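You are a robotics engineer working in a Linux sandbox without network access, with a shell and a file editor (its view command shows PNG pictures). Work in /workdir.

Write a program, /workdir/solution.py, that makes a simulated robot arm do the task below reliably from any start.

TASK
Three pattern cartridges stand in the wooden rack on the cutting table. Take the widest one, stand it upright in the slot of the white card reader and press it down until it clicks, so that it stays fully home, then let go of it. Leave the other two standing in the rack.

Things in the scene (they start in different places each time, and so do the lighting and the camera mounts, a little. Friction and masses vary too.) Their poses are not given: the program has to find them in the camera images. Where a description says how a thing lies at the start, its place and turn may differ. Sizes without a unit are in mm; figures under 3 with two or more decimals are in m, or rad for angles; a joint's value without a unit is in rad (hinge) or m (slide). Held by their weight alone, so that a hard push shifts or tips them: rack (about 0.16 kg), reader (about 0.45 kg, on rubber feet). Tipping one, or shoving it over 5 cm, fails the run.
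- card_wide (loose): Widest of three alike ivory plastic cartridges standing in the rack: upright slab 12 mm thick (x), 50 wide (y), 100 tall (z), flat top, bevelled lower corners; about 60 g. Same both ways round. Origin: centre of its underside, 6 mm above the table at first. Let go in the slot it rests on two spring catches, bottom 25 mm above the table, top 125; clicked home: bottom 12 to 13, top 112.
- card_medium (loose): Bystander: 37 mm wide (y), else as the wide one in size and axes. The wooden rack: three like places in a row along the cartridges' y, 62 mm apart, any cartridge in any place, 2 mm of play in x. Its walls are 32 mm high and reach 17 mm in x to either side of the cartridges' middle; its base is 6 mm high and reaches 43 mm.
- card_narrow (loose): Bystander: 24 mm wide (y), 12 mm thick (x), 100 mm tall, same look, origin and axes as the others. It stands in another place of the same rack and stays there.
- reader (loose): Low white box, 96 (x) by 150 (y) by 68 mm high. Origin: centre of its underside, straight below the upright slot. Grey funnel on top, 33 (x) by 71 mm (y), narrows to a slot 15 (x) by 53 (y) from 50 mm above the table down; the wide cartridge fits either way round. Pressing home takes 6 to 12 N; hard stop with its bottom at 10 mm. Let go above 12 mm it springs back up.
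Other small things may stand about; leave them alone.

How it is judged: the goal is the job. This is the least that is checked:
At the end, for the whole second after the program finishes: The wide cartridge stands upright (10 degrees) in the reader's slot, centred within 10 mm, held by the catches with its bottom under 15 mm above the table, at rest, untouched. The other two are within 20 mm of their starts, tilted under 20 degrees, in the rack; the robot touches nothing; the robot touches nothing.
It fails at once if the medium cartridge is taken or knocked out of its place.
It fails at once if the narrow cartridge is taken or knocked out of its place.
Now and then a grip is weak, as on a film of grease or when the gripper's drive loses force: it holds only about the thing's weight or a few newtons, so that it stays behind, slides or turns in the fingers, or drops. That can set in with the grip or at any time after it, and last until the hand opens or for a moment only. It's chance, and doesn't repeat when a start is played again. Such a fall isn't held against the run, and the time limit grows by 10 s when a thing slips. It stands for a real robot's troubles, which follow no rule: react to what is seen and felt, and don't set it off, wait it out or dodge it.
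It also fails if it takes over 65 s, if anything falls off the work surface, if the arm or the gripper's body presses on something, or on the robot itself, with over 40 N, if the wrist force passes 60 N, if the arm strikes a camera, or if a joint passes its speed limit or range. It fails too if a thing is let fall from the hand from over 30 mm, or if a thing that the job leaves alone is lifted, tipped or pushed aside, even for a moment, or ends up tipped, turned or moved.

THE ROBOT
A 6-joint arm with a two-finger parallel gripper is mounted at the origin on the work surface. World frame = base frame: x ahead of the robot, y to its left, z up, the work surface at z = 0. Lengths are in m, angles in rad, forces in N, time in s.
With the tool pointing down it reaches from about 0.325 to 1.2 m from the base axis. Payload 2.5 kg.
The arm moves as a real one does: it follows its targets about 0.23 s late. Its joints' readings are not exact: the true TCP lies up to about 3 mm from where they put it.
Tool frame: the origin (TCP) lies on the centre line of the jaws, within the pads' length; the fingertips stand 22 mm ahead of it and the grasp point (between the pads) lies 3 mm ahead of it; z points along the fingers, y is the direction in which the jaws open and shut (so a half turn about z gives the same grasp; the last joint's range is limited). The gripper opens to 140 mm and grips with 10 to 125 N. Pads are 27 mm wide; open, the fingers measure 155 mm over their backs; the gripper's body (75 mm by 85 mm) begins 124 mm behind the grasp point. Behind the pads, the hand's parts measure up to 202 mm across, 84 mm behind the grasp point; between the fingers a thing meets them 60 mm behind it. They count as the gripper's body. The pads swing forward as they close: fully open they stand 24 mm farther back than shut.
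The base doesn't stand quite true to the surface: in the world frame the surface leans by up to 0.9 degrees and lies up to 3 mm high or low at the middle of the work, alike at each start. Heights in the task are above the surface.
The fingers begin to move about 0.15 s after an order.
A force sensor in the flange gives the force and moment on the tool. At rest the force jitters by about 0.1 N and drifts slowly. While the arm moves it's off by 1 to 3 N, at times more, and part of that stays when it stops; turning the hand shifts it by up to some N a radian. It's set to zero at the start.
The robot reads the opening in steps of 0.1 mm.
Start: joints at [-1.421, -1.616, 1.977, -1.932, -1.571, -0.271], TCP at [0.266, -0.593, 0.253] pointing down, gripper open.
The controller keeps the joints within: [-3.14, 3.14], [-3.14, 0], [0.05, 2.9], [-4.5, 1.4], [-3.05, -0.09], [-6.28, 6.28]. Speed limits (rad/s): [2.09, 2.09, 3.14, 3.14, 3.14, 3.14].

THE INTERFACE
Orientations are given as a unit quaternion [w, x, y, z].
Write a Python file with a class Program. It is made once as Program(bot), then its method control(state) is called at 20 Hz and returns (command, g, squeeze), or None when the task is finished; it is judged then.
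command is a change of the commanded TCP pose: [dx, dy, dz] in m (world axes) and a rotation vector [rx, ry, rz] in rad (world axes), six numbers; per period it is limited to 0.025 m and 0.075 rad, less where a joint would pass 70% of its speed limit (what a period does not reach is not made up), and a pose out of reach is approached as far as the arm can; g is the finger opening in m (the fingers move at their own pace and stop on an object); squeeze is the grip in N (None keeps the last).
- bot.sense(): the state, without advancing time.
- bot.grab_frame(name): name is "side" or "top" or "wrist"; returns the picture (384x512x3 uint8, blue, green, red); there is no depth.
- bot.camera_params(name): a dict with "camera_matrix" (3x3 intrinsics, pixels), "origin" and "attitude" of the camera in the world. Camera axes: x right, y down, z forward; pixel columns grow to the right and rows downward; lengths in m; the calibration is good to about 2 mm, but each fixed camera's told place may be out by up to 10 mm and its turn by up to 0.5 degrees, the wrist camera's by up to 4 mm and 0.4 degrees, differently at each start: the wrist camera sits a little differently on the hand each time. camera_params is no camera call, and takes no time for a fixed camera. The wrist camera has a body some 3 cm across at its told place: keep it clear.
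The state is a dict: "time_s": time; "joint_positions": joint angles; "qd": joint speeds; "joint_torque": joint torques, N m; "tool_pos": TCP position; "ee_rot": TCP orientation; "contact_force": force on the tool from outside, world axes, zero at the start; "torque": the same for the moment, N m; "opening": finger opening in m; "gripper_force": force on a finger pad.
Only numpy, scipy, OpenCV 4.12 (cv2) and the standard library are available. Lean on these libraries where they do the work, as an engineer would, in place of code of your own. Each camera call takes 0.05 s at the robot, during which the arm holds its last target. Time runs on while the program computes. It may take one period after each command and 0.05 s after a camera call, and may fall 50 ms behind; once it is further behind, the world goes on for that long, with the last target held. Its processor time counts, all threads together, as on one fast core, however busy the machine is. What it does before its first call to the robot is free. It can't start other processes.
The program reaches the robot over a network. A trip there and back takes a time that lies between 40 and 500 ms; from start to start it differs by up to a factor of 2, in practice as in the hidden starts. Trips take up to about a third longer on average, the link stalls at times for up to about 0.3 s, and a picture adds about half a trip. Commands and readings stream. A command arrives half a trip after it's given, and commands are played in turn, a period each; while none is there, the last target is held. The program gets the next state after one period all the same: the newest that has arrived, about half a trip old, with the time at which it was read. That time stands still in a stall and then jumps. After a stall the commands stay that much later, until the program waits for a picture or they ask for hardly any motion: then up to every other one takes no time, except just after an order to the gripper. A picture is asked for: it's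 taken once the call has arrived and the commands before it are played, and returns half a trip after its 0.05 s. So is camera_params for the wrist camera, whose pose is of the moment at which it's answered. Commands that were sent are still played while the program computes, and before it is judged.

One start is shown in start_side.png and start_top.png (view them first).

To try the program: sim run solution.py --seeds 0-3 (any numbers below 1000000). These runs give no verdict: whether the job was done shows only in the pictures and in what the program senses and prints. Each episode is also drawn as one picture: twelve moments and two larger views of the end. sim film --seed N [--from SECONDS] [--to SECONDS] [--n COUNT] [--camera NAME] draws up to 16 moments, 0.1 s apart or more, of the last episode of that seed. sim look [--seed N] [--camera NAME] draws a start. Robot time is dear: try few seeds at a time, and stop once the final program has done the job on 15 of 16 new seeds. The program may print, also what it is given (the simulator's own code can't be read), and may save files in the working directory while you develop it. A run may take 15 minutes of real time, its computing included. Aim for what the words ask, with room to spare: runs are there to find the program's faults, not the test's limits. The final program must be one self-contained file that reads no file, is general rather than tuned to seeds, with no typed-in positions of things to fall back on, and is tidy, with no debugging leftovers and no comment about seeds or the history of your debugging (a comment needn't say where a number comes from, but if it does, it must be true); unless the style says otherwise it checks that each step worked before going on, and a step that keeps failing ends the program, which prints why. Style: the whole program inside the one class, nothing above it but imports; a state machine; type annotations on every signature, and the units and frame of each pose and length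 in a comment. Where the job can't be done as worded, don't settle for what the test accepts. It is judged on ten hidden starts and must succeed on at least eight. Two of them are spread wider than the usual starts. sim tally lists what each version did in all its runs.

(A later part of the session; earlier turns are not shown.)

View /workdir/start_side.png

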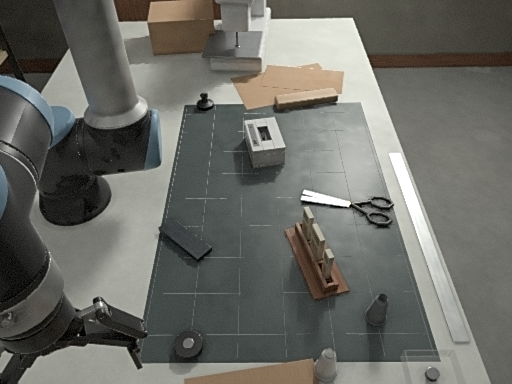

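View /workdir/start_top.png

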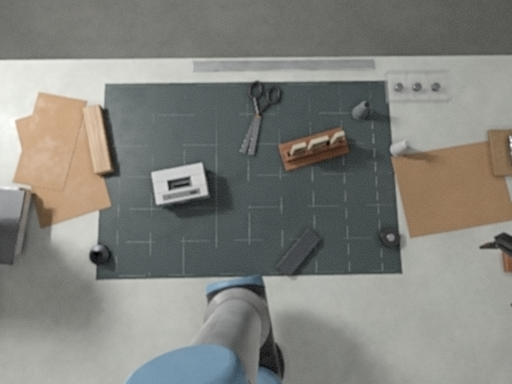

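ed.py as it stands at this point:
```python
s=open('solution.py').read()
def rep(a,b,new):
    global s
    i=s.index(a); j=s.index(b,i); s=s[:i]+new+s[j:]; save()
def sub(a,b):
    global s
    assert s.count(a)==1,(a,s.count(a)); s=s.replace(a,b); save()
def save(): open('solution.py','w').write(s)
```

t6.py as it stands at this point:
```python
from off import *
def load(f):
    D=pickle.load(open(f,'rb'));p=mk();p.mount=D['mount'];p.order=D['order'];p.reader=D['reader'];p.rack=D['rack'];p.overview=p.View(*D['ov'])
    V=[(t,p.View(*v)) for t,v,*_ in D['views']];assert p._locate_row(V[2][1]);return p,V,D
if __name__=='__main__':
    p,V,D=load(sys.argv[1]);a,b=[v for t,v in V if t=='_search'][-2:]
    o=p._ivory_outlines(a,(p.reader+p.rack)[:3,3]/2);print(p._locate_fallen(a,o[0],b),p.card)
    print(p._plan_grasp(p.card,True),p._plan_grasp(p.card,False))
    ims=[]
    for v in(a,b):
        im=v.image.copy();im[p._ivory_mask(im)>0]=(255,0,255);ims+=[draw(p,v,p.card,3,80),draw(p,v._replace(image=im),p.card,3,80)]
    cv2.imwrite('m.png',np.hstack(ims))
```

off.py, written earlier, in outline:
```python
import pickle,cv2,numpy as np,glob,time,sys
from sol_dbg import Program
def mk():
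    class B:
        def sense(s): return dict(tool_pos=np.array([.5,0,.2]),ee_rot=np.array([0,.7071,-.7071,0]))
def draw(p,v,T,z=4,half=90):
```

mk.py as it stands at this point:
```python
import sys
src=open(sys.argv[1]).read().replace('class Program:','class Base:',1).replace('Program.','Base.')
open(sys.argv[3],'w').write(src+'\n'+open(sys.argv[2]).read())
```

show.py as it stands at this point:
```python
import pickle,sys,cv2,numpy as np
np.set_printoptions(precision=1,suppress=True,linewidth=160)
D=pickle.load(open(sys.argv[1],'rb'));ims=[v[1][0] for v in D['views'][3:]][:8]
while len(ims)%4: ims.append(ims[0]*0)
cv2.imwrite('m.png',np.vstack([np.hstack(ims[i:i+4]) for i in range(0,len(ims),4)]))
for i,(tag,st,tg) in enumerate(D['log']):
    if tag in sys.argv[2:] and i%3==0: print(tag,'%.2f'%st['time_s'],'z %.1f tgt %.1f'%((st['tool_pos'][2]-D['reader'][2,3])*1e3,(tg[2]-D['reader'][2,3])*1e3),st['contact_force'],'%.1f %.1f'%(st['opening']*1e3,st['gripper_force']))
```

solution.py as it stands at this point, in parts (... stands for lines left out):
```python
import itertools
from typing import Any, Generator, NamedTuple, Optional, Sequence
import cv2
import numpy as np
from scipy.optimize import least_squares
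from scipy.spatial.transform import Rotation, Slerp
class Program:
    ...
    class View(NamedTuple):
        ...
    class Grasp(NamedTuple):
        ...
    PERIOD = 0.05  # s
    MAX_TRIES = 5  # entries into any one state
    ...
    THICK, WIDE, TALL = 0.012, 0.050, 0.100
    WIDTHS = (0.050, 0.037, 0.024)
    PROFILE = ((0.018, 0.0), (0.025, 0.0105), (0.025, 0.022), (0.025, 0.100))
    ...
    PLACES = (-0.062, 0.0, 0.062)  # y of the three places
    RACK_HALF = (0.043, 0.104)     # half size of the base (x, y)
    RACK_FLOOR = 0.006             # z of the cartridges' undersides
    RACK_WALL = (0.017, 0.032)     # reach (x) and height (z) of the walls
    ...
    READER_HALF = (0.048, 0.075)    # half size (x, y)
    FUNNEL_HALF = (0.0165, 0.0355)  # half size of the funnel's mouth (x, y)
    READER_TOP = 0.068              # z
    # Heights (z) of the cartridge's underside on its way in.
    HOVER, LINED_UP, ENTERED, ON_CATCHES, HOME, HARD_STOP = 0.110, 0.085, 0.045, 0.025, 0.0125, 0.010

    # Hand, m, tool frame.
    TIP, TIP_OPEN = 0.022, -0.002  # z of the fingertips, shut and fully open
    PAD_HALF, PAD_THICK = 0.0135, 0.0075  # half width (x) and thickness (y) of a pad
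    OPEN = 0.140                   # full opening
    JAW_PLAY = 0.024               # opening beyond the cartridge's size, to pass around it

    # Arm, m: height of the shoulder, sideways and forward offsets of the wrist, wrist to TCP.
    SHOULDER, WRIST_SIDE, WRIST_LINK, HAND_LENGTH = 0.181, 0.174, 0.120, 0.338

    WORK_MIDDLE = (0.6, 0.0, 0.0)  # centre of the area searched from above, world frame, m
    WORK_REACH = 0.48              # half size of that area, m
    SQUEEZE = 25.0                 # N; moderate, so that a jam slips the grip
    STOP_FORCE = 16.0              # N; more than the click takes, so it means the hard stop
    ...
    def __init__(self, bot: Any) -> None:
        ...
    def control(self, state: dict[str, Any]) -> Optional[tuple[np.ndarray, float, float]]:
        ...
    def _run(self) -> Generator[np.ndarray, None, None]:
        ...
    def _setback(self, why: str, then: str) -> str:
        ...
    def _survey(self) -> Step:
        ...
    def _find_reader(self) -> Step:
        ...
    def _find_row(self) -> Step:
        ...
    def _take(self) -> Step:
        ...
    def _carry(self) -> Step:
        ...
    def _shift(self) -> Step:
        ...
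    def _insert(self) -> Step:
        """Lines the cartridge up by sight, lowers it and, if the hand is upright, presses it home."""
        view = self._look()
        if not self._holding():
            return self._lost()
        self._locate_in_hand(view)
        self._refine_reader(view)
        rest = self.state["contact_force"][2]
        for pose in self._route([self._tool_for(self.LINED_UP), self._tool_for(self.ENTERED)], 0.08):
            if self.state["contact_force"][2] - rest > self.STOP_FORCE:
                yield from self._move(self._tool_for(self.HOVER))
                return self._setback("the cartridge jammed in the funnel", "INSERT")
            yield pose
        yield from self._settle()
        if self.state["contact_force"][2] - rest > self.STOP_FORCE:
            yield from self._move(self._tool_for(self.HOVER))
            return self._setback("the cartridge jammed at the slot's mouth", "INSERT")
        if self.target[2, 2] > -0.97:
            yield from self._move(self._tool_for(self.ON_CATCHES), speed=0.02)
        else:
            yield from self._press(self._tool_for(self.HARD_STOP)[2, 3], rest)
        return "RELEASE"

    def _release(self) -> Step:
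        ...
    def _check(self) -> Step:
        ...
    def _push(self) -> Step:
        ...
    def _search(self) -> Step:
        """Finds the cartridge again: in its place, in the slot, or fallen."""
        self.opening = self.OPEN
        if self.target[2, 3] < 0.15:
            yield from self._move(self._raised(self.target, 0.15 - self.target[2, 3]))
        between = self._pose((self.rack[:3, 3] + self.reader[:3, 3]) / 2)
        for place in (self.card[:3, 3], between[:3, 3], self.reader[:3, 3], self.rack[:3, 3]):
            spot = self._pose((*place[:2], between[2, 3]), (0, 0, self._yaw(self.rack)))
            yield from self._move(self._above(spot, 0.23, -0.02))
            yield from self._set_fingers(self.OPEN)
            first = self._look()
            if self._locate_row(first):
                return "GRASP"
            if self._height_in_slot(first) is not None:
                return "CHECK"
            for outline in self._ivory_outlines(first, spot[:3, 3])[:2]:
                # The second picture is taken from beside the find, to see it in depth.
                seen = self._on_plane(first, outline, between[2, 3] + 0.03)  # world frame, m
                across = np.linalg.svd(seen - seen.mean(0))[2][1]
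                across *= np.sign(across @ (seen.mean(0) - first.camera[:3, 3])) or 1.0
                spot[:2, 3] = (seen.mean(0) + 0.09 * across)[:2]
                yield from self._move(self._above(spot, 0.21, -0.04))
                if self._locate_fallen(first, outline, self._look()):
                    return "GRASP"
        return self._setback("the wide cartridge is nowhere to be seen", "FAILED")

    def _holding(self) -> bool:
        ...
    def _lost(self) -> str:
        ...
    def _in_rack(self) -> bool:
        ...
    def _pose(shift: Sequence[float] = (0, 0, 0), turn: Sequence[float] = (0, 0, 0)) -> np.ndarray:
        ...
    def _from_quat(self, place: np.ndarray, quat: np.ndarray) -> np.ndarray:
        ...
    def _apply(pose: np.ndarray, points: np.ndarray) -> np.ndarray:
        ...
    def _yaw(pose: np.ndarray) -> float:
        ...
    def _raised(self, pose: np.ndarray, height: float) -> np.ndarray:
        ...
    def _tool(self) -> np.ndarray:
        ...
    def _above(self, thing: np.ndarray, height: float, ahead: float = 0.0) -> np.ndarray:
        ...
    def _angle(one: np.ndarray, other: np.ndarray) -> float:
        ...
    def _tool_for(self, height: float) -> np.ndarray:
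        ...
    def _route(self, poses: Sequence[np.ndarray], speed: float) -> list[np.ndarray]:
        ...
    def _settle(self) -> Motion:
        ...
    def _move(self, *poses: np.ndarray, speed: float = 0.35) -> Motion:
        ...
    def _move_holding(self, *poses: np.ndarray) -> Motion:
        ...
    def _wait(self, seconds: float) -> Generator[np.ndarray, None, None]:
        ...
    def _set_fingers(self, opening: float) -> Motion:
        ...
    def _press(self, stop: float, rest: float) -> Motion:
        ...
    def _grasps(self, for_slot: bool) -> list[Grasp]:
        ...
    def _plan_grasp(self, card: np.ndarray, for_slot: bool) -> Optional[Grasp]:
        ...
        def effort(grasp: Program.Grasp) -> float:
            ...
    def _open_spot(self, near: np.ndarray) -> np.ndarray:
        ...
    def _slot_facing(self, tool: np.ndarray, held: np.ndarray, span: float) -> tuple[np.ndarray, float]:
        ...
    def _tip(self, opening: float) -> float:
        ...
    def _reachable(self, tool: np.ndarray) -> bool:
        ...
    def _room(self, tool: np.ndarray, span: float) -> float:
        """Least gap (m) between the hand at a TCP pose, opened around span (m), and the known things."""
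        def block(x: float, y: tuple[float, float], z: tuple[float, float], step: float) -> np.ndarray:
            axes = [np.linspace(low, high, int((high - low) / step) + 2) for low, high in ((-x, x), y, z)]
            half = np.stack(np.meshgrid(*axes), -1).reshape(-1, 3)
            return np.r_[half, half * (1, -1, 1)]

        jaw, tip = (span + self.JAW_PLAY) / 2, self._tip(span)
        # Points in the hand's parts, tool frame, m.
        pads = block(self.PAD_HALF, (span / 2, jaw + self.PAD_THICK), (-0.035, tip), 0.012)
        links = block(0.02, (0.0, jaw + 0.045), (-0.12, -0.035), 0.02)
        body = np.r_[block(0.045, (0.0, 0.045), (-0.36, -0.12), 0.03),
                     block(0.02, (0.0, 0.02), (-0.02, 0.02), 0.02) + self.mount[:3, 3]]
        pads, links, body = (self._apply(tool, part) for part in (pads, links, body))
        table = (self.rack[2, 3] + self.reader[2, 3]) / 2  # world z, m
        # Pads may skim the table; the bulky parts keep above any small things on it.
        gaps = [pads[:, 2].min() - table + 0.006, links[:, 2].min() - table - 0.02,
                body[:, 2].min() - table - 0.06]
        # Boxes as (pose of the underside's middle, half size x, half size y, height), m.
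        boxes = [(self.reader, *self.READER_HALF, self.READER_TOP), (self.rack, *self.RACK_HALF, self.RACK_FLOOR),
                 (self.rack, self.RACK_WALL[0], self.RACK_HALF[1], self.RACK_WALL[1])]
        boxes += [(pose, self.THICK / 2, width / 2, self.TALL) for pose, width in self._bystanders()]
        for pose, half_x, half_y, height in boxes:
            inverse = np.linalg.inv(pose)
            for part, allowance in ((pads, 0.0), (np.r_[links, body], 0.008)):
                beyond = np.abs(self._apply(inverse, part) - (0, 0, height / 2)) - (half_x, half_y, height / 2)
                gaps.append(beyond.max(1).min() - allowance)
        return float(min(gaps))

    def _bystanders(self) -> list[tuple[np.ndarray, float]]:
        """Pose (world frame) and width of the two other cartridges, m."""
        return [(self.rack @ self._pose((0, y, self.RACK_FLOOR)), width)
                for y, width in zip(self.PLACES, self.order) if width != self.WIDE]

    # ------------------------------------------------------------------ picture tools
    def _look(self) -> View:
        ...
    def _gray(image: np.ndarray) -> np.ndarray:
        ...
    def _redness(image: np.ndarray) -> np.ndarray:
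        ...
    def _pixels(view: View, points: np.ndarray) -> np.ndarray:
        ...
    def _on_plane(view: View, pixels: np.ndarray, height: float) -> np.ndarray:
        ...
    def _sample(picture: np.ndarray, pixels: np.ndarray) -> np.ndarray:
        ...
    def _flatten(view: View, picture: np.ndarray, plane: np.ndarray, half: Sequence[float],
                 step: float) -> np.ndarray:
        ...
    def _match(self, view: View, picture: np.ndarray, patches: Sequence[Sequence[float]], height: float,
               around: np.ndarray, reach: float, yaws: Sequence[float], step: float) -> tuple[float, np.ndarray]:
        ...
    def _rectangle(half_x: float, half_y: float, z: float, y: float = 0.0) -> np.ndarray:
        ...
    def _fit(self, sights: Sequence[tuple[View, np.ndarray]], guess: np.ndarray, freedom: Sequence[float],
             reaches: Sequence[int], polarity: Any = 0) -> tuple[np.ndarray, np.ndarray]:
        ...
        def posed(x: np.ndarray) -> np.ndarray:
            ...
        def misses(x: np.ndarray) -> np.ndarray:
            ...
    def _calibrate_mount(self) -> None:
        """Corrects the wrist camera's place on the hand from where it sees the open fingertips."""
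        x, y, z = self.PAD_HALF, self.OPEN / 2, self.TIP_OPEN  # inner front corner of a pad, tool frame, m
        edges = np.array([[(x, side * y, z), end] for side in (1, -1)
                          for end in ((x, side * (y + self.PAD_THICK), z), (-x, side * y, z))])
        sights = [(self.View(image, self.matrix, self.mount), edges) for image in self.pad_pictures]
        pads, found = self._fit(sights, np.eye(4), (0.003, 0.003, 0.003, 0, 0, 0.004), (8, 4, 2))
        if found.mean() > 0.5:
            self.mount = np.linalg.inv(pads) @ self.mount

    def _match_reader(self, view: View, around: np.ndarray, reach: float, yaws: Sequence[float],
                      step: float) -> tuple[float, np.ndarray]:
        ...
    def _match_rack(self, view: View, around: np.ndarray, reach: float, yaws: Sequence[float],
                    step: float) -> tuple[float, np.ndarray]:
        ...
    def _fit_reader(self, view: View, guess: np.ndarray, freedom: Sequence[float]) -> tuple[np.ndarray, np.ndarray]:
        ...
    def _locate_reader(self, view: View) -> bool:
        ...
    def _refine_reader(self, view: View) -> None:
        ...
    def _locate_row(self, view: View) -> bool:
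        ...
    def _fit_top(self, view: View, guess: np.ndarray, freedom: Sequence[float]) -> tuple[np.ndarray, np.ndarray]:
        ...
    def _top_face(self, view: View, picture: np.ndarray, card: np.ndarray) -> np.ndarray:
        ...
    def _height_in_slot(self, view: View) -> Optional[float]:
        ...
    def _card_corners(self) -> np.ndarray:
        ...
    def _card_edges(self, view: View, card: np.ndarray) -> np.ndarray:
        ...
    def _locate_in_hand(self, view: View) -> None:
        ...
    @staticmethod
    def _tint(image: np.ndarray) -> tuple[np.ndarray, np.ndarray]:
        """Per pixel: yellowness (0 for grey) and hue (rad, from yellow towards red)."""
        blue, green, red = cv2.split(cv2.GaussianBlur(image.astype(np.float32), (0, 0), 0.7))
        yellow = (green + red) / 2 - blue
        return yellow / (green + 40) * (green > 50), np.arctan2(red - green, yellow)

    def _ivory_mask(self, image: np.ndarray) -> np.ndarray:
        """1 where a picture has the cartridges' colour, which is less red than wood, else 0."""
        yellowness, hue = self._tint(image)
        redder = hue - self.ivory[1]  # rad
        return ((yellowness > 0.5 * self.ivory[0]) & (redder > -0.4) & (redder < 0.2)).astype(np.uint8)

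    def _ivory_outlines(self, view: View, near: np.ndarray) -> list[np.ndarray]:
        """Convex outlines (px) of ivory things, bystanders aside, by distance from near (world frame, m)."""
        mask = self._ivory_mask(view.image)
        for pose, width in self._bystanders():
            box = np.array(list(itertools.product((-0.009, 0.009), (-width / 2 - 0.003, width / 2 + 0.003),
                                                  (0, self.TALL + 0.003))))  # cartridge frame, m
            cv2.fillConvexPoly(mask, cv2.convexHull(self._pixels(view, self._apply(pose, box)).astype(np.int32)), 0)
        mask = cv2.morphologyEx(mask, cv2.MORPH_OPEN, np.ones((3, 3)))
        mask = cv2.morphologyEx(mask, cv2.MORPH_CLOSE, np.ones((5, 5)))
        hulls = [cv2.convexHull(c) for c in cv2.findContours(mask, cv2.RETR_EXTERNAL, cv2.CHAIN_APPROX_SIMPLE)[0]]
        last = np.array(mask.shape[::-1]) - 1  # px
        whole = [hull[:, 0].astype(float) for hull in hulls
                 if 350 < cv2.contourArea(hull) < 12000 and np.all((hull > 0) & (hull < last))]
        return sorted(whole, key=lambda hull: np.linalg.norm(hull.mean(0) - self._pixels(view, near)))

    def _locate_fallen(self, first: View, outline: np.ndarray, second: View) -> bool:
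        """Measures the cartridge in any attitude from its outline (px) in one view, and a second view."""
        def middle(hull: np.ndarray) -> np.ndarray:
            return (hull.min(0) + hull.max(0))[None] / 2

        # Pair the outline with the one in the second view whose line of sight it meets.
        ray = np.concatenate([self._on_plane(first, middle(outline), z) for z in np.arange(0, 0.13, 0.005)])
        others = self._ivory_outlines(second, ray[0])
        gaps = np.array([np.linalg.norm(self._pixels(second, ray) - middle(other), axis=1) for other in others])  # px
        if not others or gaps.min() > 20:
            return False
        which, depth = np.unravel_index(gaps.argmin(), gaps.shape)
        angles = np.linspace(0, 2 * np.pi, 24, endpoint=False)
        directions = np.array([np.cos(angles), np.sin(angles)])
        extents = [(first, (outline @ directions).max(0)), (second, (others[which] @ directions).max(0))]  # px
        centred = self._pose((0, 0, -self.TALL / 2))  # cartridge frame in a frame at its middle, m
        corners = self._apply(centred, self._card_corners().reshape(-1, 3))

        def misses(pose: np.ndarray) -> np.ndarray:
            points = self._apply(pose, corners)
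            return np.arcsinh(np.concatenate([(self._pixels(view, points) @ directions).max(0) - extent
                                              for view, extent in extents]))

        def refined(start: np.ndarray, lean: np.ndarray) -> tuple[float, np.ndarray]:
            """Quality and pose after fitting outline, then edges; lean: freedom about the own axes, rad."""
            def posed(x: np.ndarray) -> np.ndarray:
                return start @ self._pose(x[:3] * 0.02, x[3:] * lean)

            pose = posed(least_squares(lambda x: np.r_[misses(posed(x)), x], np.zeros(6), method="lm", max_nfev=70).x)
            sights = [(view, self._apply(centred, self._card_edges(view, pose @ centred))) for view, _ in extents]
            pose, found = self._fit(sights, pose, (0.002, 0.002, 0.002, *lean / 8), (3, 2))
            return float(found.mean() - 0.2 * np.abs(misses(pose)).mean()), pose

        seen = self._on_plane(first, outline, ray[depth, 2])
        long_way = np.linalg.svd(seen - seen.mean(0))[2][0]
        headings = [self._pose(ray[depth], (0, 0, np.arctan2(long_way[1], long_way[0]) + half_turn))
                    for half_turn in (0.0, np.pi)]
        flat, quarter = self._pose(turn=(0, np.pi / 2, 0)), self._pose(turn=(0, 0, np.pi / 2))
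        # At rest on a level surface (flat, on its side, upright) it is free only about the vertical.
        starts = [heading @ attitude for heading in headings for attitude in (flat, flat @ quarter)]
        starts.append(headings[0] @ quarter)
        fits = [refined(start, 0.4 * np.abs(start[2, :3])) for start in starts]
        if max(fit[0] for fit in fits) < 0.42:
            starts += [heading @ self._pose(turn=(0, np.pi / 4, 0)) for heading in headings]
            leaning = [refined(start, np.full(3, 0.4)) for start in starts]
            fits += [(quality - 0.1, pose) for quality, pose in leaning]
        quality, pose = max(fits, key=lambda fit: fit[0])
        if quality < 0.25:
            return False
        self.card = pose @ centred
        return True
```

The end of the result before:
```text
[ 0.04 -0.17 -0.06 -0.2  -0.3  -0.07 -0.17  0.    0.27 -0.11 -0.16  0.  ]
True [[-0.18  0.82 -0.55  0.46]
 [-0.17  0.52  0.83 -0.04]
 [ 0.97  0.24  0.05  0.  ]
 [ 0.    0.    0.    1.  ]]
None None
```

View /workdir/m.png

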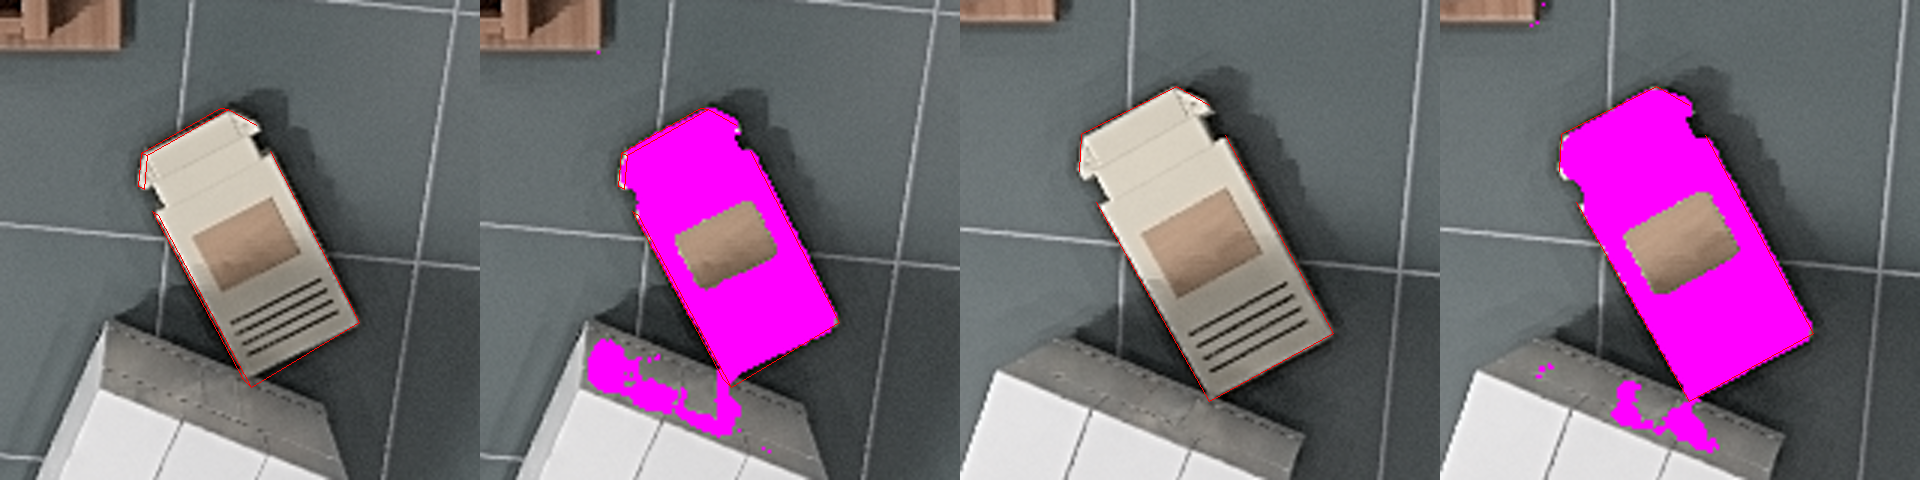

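```bash
cd /workdir; python3 - <<'E'
from ed import *
sub("    def _ivory_mask(self, image: np.ndarray) -> np.ndarray:\n        \"\"\"1 where a picture has the cartridges' colour, which is less red than wood, else 0.\"\"\"",
"    def _ivory_mask(self, image: np.ndarray, share: float = 0.5) -> np.ndarray:\n        \"\"\"1 where a picture has the cartridges' hue and at least a share of their yellowness, else 0.\"\"\"")
sub("yellowness > 0.5 * self.ivory[0]","yellowness > share * self.ivory[0]")
rep("        mask = self._ivory_mask(view.image)\n","        mask = cv2.morphologyEx(mask, cv2.MORPH_OPEN",'''        # The reader's white sides take on the colour of a cartridge next to them.
        mask = np.where(self._box_mask(view, self.reader, *self.READER_HALF, self.READER_TOP),
                        self._ivory_mask(view.image, 0.8), self._ivory_mask(view.image))
        for pose, width in self._bystanders():
            mask[self._box_mask(view, pose, self.THICK / 2 + 0.003, width / 2 + 0.003, self.TALL + 0.003)] = 0
''')
sub("    def _ivory_outlines(",'''    def _box_mask(self, view: View, pose: np.ndarray, half_x: float, half_y: float, height: float) -> np.ndarray:
        """True where a view shows a box that stands on a pose (sizes in m)."""
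        corners = np.array(list(itertools.product((-half_x, half_x), (-half_y, half_y), (0, height))))
        hull = cv2.convexHull(self._pixels(view, self._apply(pose, corners)).astype(np.int32))
        return cv2.fillConvexPoly(np.zeros(view.image.shape[:2], np.uint8), hull, 1) > 0

    def _ivory_outlines(''')
sub("""            return float(found.mean() - 0.2 * np.abs(misses(pose)).mean()), pose
""","""            sunk = self._table() - self._apply(pose, corners)[:, 2].min()  # depth below the table, m
            return float(found.mean() - 0.2 * np.abs(misses(pose)).mean() - 50 * max(0.0, sunk - 0.004)), pose
""")
sub("""        table = (self.rack[2, 3] + self.reader[2, 3]) / 2  # world z, m
""","""        table = self._table()
""")
sub("    def _bystanders(",'''    def _table(self) -> float:
        """Height of the table between rack and reader, world z, m."""
        return float(self.rack[2, 3] + self.reader[2, 3]) / 2

    def _bystanders(''')
rep("        between = self._pose(","            yield from self._move(self._above(spot, 0.23",'''        for place in (self.card, (self.rack + self.reader) / 2, self.reader, self.rack):
            spot = self._pose((*place[:2, 3], self._table()), (0, 0, self._yaw(self.rack)))
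''')
sub("between[2, 3] + 0.03","self._table() + 0.03")
sub("        x, y, z = self.PAD_HALF, self.OPEN / 2, self.TIP_OPEN  # inner front corner of a pad, tool frame, m","        x, y, z = self.PAD_CORNER")
sub("    OPEN = 0.140 ","    PAD_CORNER = (0.0135, 0.070, -0.004)  # where pictures show an open pad's inner front corner\n    OPEN = 0.140 ")
sub("""        self._refine_reader(view)
        rest =""","""        self._refine_reader(view)
        if self._room(self._tool_for(self.ON_CATCHES), self.grasp.span) < 0.0:
            return self._setback("the cartridge has turned too far in the fingers to go in", "FAILED")
        rest =""")
E
sed 's/        quality, pose = max(fits, key=lambda fit: fit\[0\])/&; print(np.array([f[0] for f in fits]))/' solution.py > sol_dbg.py;python3 t6.py d/r_1254.pkl; python3 off.py | grep -A1 '^\[ *-*0'| grep -v '^\[\[\|^ \|--'
cat > t7.py <<'E'
from off import *
D=pickle.load(open('d/r_613.pkl','rb'))
for i in range(3,15):
    p=mk();v=p.View(cv2.imread(f'pics/look_{i}.png'),*D['ov'][1:]);o=[]
    for f,z in((p._match_reader,.068),(p._match_rack,0)):
        w=v._replace(image=v.image.copy())
        for k in range(2):
            s,T=f(w,p._pose(p.WORK_MIDDLE),.48,np.radians(np.arange(-90,90,6)),.004);o+=[s,*T[:2,3]]
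            cv2.circle(w.image,p._pixels(w,T[:3,3]+(0,0,z)).astype(int).tolist(),38,(60,60,60),-1)
    print(np.array(o))
E
python3 t7.py
```

```text
[ 0.33 -0.39  0.69 -0.62 -0.22]
True [[-0.   -0.84 -0.55  0.46]
 [ 0.   -0.55  0.84 -0.04]
 [-1.   -0.    0.    0.  ]
 [ 0.    0.    0.    1.  ]]
None Grasp(tool=array([[-0.  ,  0.  ,  1.  , -0.02],
       [-0.  ,  1.  , -0.  ,  0.  ],
       [-1.  , -0.  , -0.  ,  0.02],
       [ 0.  ,  0.  ,  0.  ,  1.  ]]), span=0.05)
[ 0.27 -0.55  0.76 -0.41 -0.35]
d/e2_516.pkl False None 1 True 0.9520795345306396
[-0.16  0.39 -0.26  0.49  0.  ]
d/e2_532.pkl False None 1 True 0.5069832801818848
[-0.16  0.49 -0.2   0.62  0.05]
d/e2_589.pkl False None 2 True 0.7250020503997803
[ 0.9   0.53 -0.05  0.61  0.19 -0.09  0.88  0.51  0.25  0.63  0.54 -0.06]
[ 0.91  0.57  0.08  0.61  0.23 -0.14  0.9   0.49 -0.21  0.68  0.58  0.07]
[ 0.88  0.6  -0.3   0.61  0.18 -0.1   0.9   0.67  0.23  0.6   0.61 -0.31]
[ 0.85  0.54  0.28  0.57  0.38  0.5   0.89  0.59 -0.21  0.66  0.56  0.3 ]
[ 0.9   0.47 -0.12  0.61  0.18 -0.08  0.89  0.47  0.23  0.63  0.49 -0.14]
[ 0.91  0.53  0.27  0.6   0.19 -0.11  0.89  0.53 -0.09  0.57  0.77  0.57]
[ 0.89  0.59 -0.16  0.62  0.19 -0.08  0.89  0.52  0.14  0.6   0.6  -0.18]
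[ 0.87  0.62  0.19  0.62  0.22 -0.13  0.89  0.59 -0.21  0.6   0.62  0.21]
[ 0.87  0.53 -0.28  0.62  0.21 -0.08  0.91  0.5   0.1   0.71  0.53 -0.28]
[ 0.9   0.55 -0.27  0.61  0.22 -0.14  0.92  0.42  0.26  0.61  0.56 -0.3 ]
[ 0.89  0.47  0.12  0.56  0.39  0.5   0.88  0.54 -0.17  0.63  0.48  0.11]
[ 0.89  0.52  0.18  0.64  0.38  0.46  0.9   0.62 -0.07  0.71  0.52  0.18]
```

```bash
cd /workdir; cat dev.py > slide.py; cat >> slide.py <<'E'
class Program(Dev):
    first=True
    def _plan_grasp(s,c,for_slot):
        g=super()._plan_grasp(c,for_slot)
        if s.first:
            s.first=False;r=np.random.default_rng();d=r.uniform(.008,.022);a=r.choice([-1,1])*r.uniform(.04,.13);print(' forced slide',d,np.degrees(a))
            s.card=s.card@s._pose((0,0,.08+d),(a,0,0))@s._pose((0,0,-.08))
        return g
E
cat dev.py > mis.py; cat >> mis.py <<'E'
class Program(Dev):
    first=True
    def _refine_reader(s,v):
        super()._refine_reader(v)
        if s.first: s.first=False;s.r0=s.reader.copy();s.reader=s.reader@s._pose((.004,.004,0))
    def _height_in_slot(s,v):
        print(' reader moved',(s.reader-s.r0)[:3,3]*1e3);return super()._height_in_slot(v)
E
python3 mk.py solution.py slide.py run1.py; sim run run1.py --seeds 14,15;python3 mk.py solution.py mis.py run2.py; sim run run2.py --seeds 16; python3 mk.py solution.py drop1.py run3.py; sim run run3.py --seeds 12,17,18
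```

```text
seed 14: ran (27.77 s, 0.52 s of it while the program computed)
  peaks (forces smoothed over 0.04 s; joint_speed as a share of its limit): {'wrist_N': 24.52, 'joint_speed': 0.42}
  printed:
     forced slide 0.014662887114450556 6.827857864583556
     in hand [  0.  -10.7 -16.4] 6.536325823056588
     refine [ 0.1 -0.  -0.1]
     press True stop err -3.1 peak [ 5.   1.7 22.1]
     height 11.1
    Done: the wide cartridge is home in the reader.
    survey@0.0 find_reader@1.4 find_row@5.1 take@7.5 carry@11.0 insert@13.4 release@22.8 check@24.0
    d/r_1064.pkl
seed 15: ran (29.31 s, 0.42 s of it while the program computed)
  peaks (forces smoothed over 0.04 s; joint_speed as a share of its limit): {'wrist_N': 5.4, 'joint_speed': 0.31}
  printed:
     forced slide 0.00930195638302714 -6.4971413760517285
     in hand [ -0.   10.4 -13.4] 6.536325823056588
     refine [ 0.2 -0.1 -0.1]
     press False stop err -4.7 peak [1.2 1.3 6.9]
     height 11.4
    Done: the wide cartridge is home in the reader.
    survey@0.0 find_reader@1.2 find_row@4.6 take@7.6 carry@11.5 insert@14.3 release@24.2 check@25.5
    d/r_1551.pkl
seed 14 drawn, picture: /workdir/pics/film_19_14.png
seed 15 drawn, picture: /workdir/pics/film_19_15.png
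2 run
seed 16: ran (28.81 s, 0.33 s of it while the program computed)
  peaks (forces smoothed over 0.04 s; joint_speed as a share of its limit): {'wrist_N': 12.2, 'joint_speed': 0.39}
  printed:
     refine [-0.   0.3 -0.2]
     press False stop err -0.1 peak [2.6 1.5 9.8]
     reader moved [ 1.6  3.4 -1. ]
     height 12.1
    Done: the wide cartridge is home in the reader.
    survey@0.0 find_reader@0.8 find_row@4.6 take@6.8 carry@9.8 insert@12.3 release@24.5 check@25.6
    d/r_2231.pkl
seed 16 drawn, picture: /workdir/pics/film_20_16.png
1 run
seed 12: ran (41.19 s, 0.92 s of it while the program computed)
  peaks (forces smoothed over 0.04 s; joint_speed as a share of its limit): {'wrist_N': 17.81, 'joint_speed': 0.47}
  printed:
     forced drop at tick 11
     WEAK True 10.9 _carry 0.0
    10.9 s: the cartridge slipped from the fingers; next: SEARCH
     height None
     fallen True [ 491.8 -248.6    4.8] up in card frame [-1.  0.  0.]
     grasp True 0.05 70.0 [-18.9   0.   76.5]
     WEAK False 18.9 _carry 24.6
     refine [-1.8 -0.5  0.2]
     height 22.0
    30.2 s: the cartridge has not clicked home yet; next: PUSH
     press True stop err -1.0 peak [ 1.7  3.6 17.6]
     height 10.6
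    Done: the wide cartridge is home in the reader.
    survey@0.0 find_reader@0.9 find_row@4.4 take@6.7 carry@10.0 search@10.9 take@14.2 carry@18.9 insert@22.1 release@25.6 check@26.9 push@30.2 check@37.8
    d/r_1254.pkl
seed 17: ran (60.49 s, 0.88 s of it while the program computed)
  peaks (forces smoothed over 0.04 s; joint_speed as a share of its limit): {'wrist_N': 2.43, 'joint_speed': 0.33}
  printed:
     forced drop at tick 29
     WEAK True 11.2 _carry 0.0
    11.9 s: the cartridge slipped from the fingers; next: CHECK
     height 22.8
    13.4 s: the cartridge has not clicked home yet; next: PUSH
     press False stop err -4.9 peak [0.7 0.8 0.7]
     height 22.7
    22.8 s: the cartridge has not clicked home yet; next: PUSH
     press False stop err -4.9 peak [0.4 0.9 0.7]
     height 22.7
    32.1 s: the cartridge has not clicked home yet; next: PUSH
     press False stop err -4.9 peak [0.5 0.8 1. ]
     height 22.7
    41.4 s: the cartridge has not clicked home yet; next: PUSH
     press False stop err -4.9 peak [0.6 0.8 0.8]
     height 22.7
    50.9 s: the cartridge has not clicked home yet; next: PUSH
     press False stop err -4.9 peak [0.6 0.7 0.6]
    Giving up (CHECK): the cartridge has not clicked home yet.
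    survey@0.0 find_reader@1.0 find_row@3.9 take@6.3 carry@9.5 check@11.9 push@13.4 check@21.3 push@22.8 check@30.6 push@32.1 check@39.9 push@41.4 check@49.4 push@50.9
    d/r_868.pkl
seed 18: ran (47.36 s, 1.06 s of it while the program computed)
  peaks (forces smoothed over 0.04 s; joint_speed as a share of its limit): {'wrist_N': 18.53, 'joint_speed': 0.37}
  printed:
     forced drop at tick 18
     WEAK True 12.4 _carry 4.4
     WEAK False 12.8 _carry 32.8
     WEAK True 13.6 _carry 0.0
    13.6 s: the cartridge slipped from the fingers; next: SEARCH
     height None
     fallen True [ 417.  -201.3    6.3] up in card frame [-1. -0.  0.]
     grasp True 0.05 59.99999999999999 [-19.7   0.   79.5]
     WEAK False 22.8 _carry 24.7
     refine [-0.4 -0.1  0.4]
     height 21.0
    35.3 s: the cartridge has not clicked home yet; next: PUSH
     press True stop err -0.5 peak [ 0.7  2.1 17.6]
     height 10.6
    Done: the wide cartridge is home in the reader.
    survey@0.0 find_reader@1.4 find_row@5.6 take@8.4 carry@12.2 search@13.6 take@17.7 carry@22.8 insert@26.6 release@30.5 check@31.9 push@35.3 check@43.6
    d/r_1432.pkl
seed 12 drawn, picture: /workdir/pics/film_23_12.png
seed 17 drawn, picture: /workdir/pics/film_23_17.png
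seed 18 drawn, picture: /workdir/pics/film_23_18.png
3 run
```

```bash
cd /workdir; python3 show.py d/r_868.pkl _push | head -50 | awk 'NR%3==0'; sim film --seed 17 --from 11 --to 21 --n 8 --camera wrist
```

View /workdir/pics/part_2_17.png

```text
_push 13.84 z 160.9 tgt 160.9 [ 0.9 -0.6 -0.1] 134.1 0.0
_push 14.29 z 160.9 tgt 160.9 [ 0.6 -0.4  0.3] 21.8 0.0
_push 14.73 z 160.8 tgt 157.5 [ 0.5 -0.1  0.4] 0.0 0.0
_push 15.19 z 158.3 tgt 151.2 [0.7 1.2 0.3] 0.0 0.0
_push 15.64 z 152.3 tgt 150.8 [0.9 0.1 0.1] 0.0 0.0
_push 16.09 z 150.8 tgt 149.1 [0.8 0.4 0.2] 0.0 0.0
_push 16.54 z 149.0 tgt 144.2 [1.  0.5 0.6] 0.0 0.0
_push 16.99 z 144.2 tgt 139.2 [0.9 0.4 0.9] 0.0 0.0
_push 17.44 z 139.3 tgt 134.8 [1.2 0.3 0.4] 0.0 0.0
_push 17.89 z 135.1 tgt 133.8 [0.9 0.5 0.8] 0.0 0.0
_push 18.34 z 133.8 tgt 132.6 [0.8 0.4 0.8] 0.0 0.0
_push 18.78 z 132.6 tgt 131.2 [1.1 0.4 0.7] 0.0 0.0
_push 19.24 z 131.2 tgt 130.0 [0.8 0.2 0.6] 0.0 0.0
_push 19.69 z 129.9 tgt 128.6 [0.8 0.3 0.5] 0.0 0.0
_push 20.14 z 128.6 tgt 127.4 [0.6 0.1 0.2] 0.0 0.0
_push 20.59 z 127.3 tgt 128.5 [ 0.7 -0.   0.6] 0.0 0.0
picture: /workdir/pics/part_2_17.png
```

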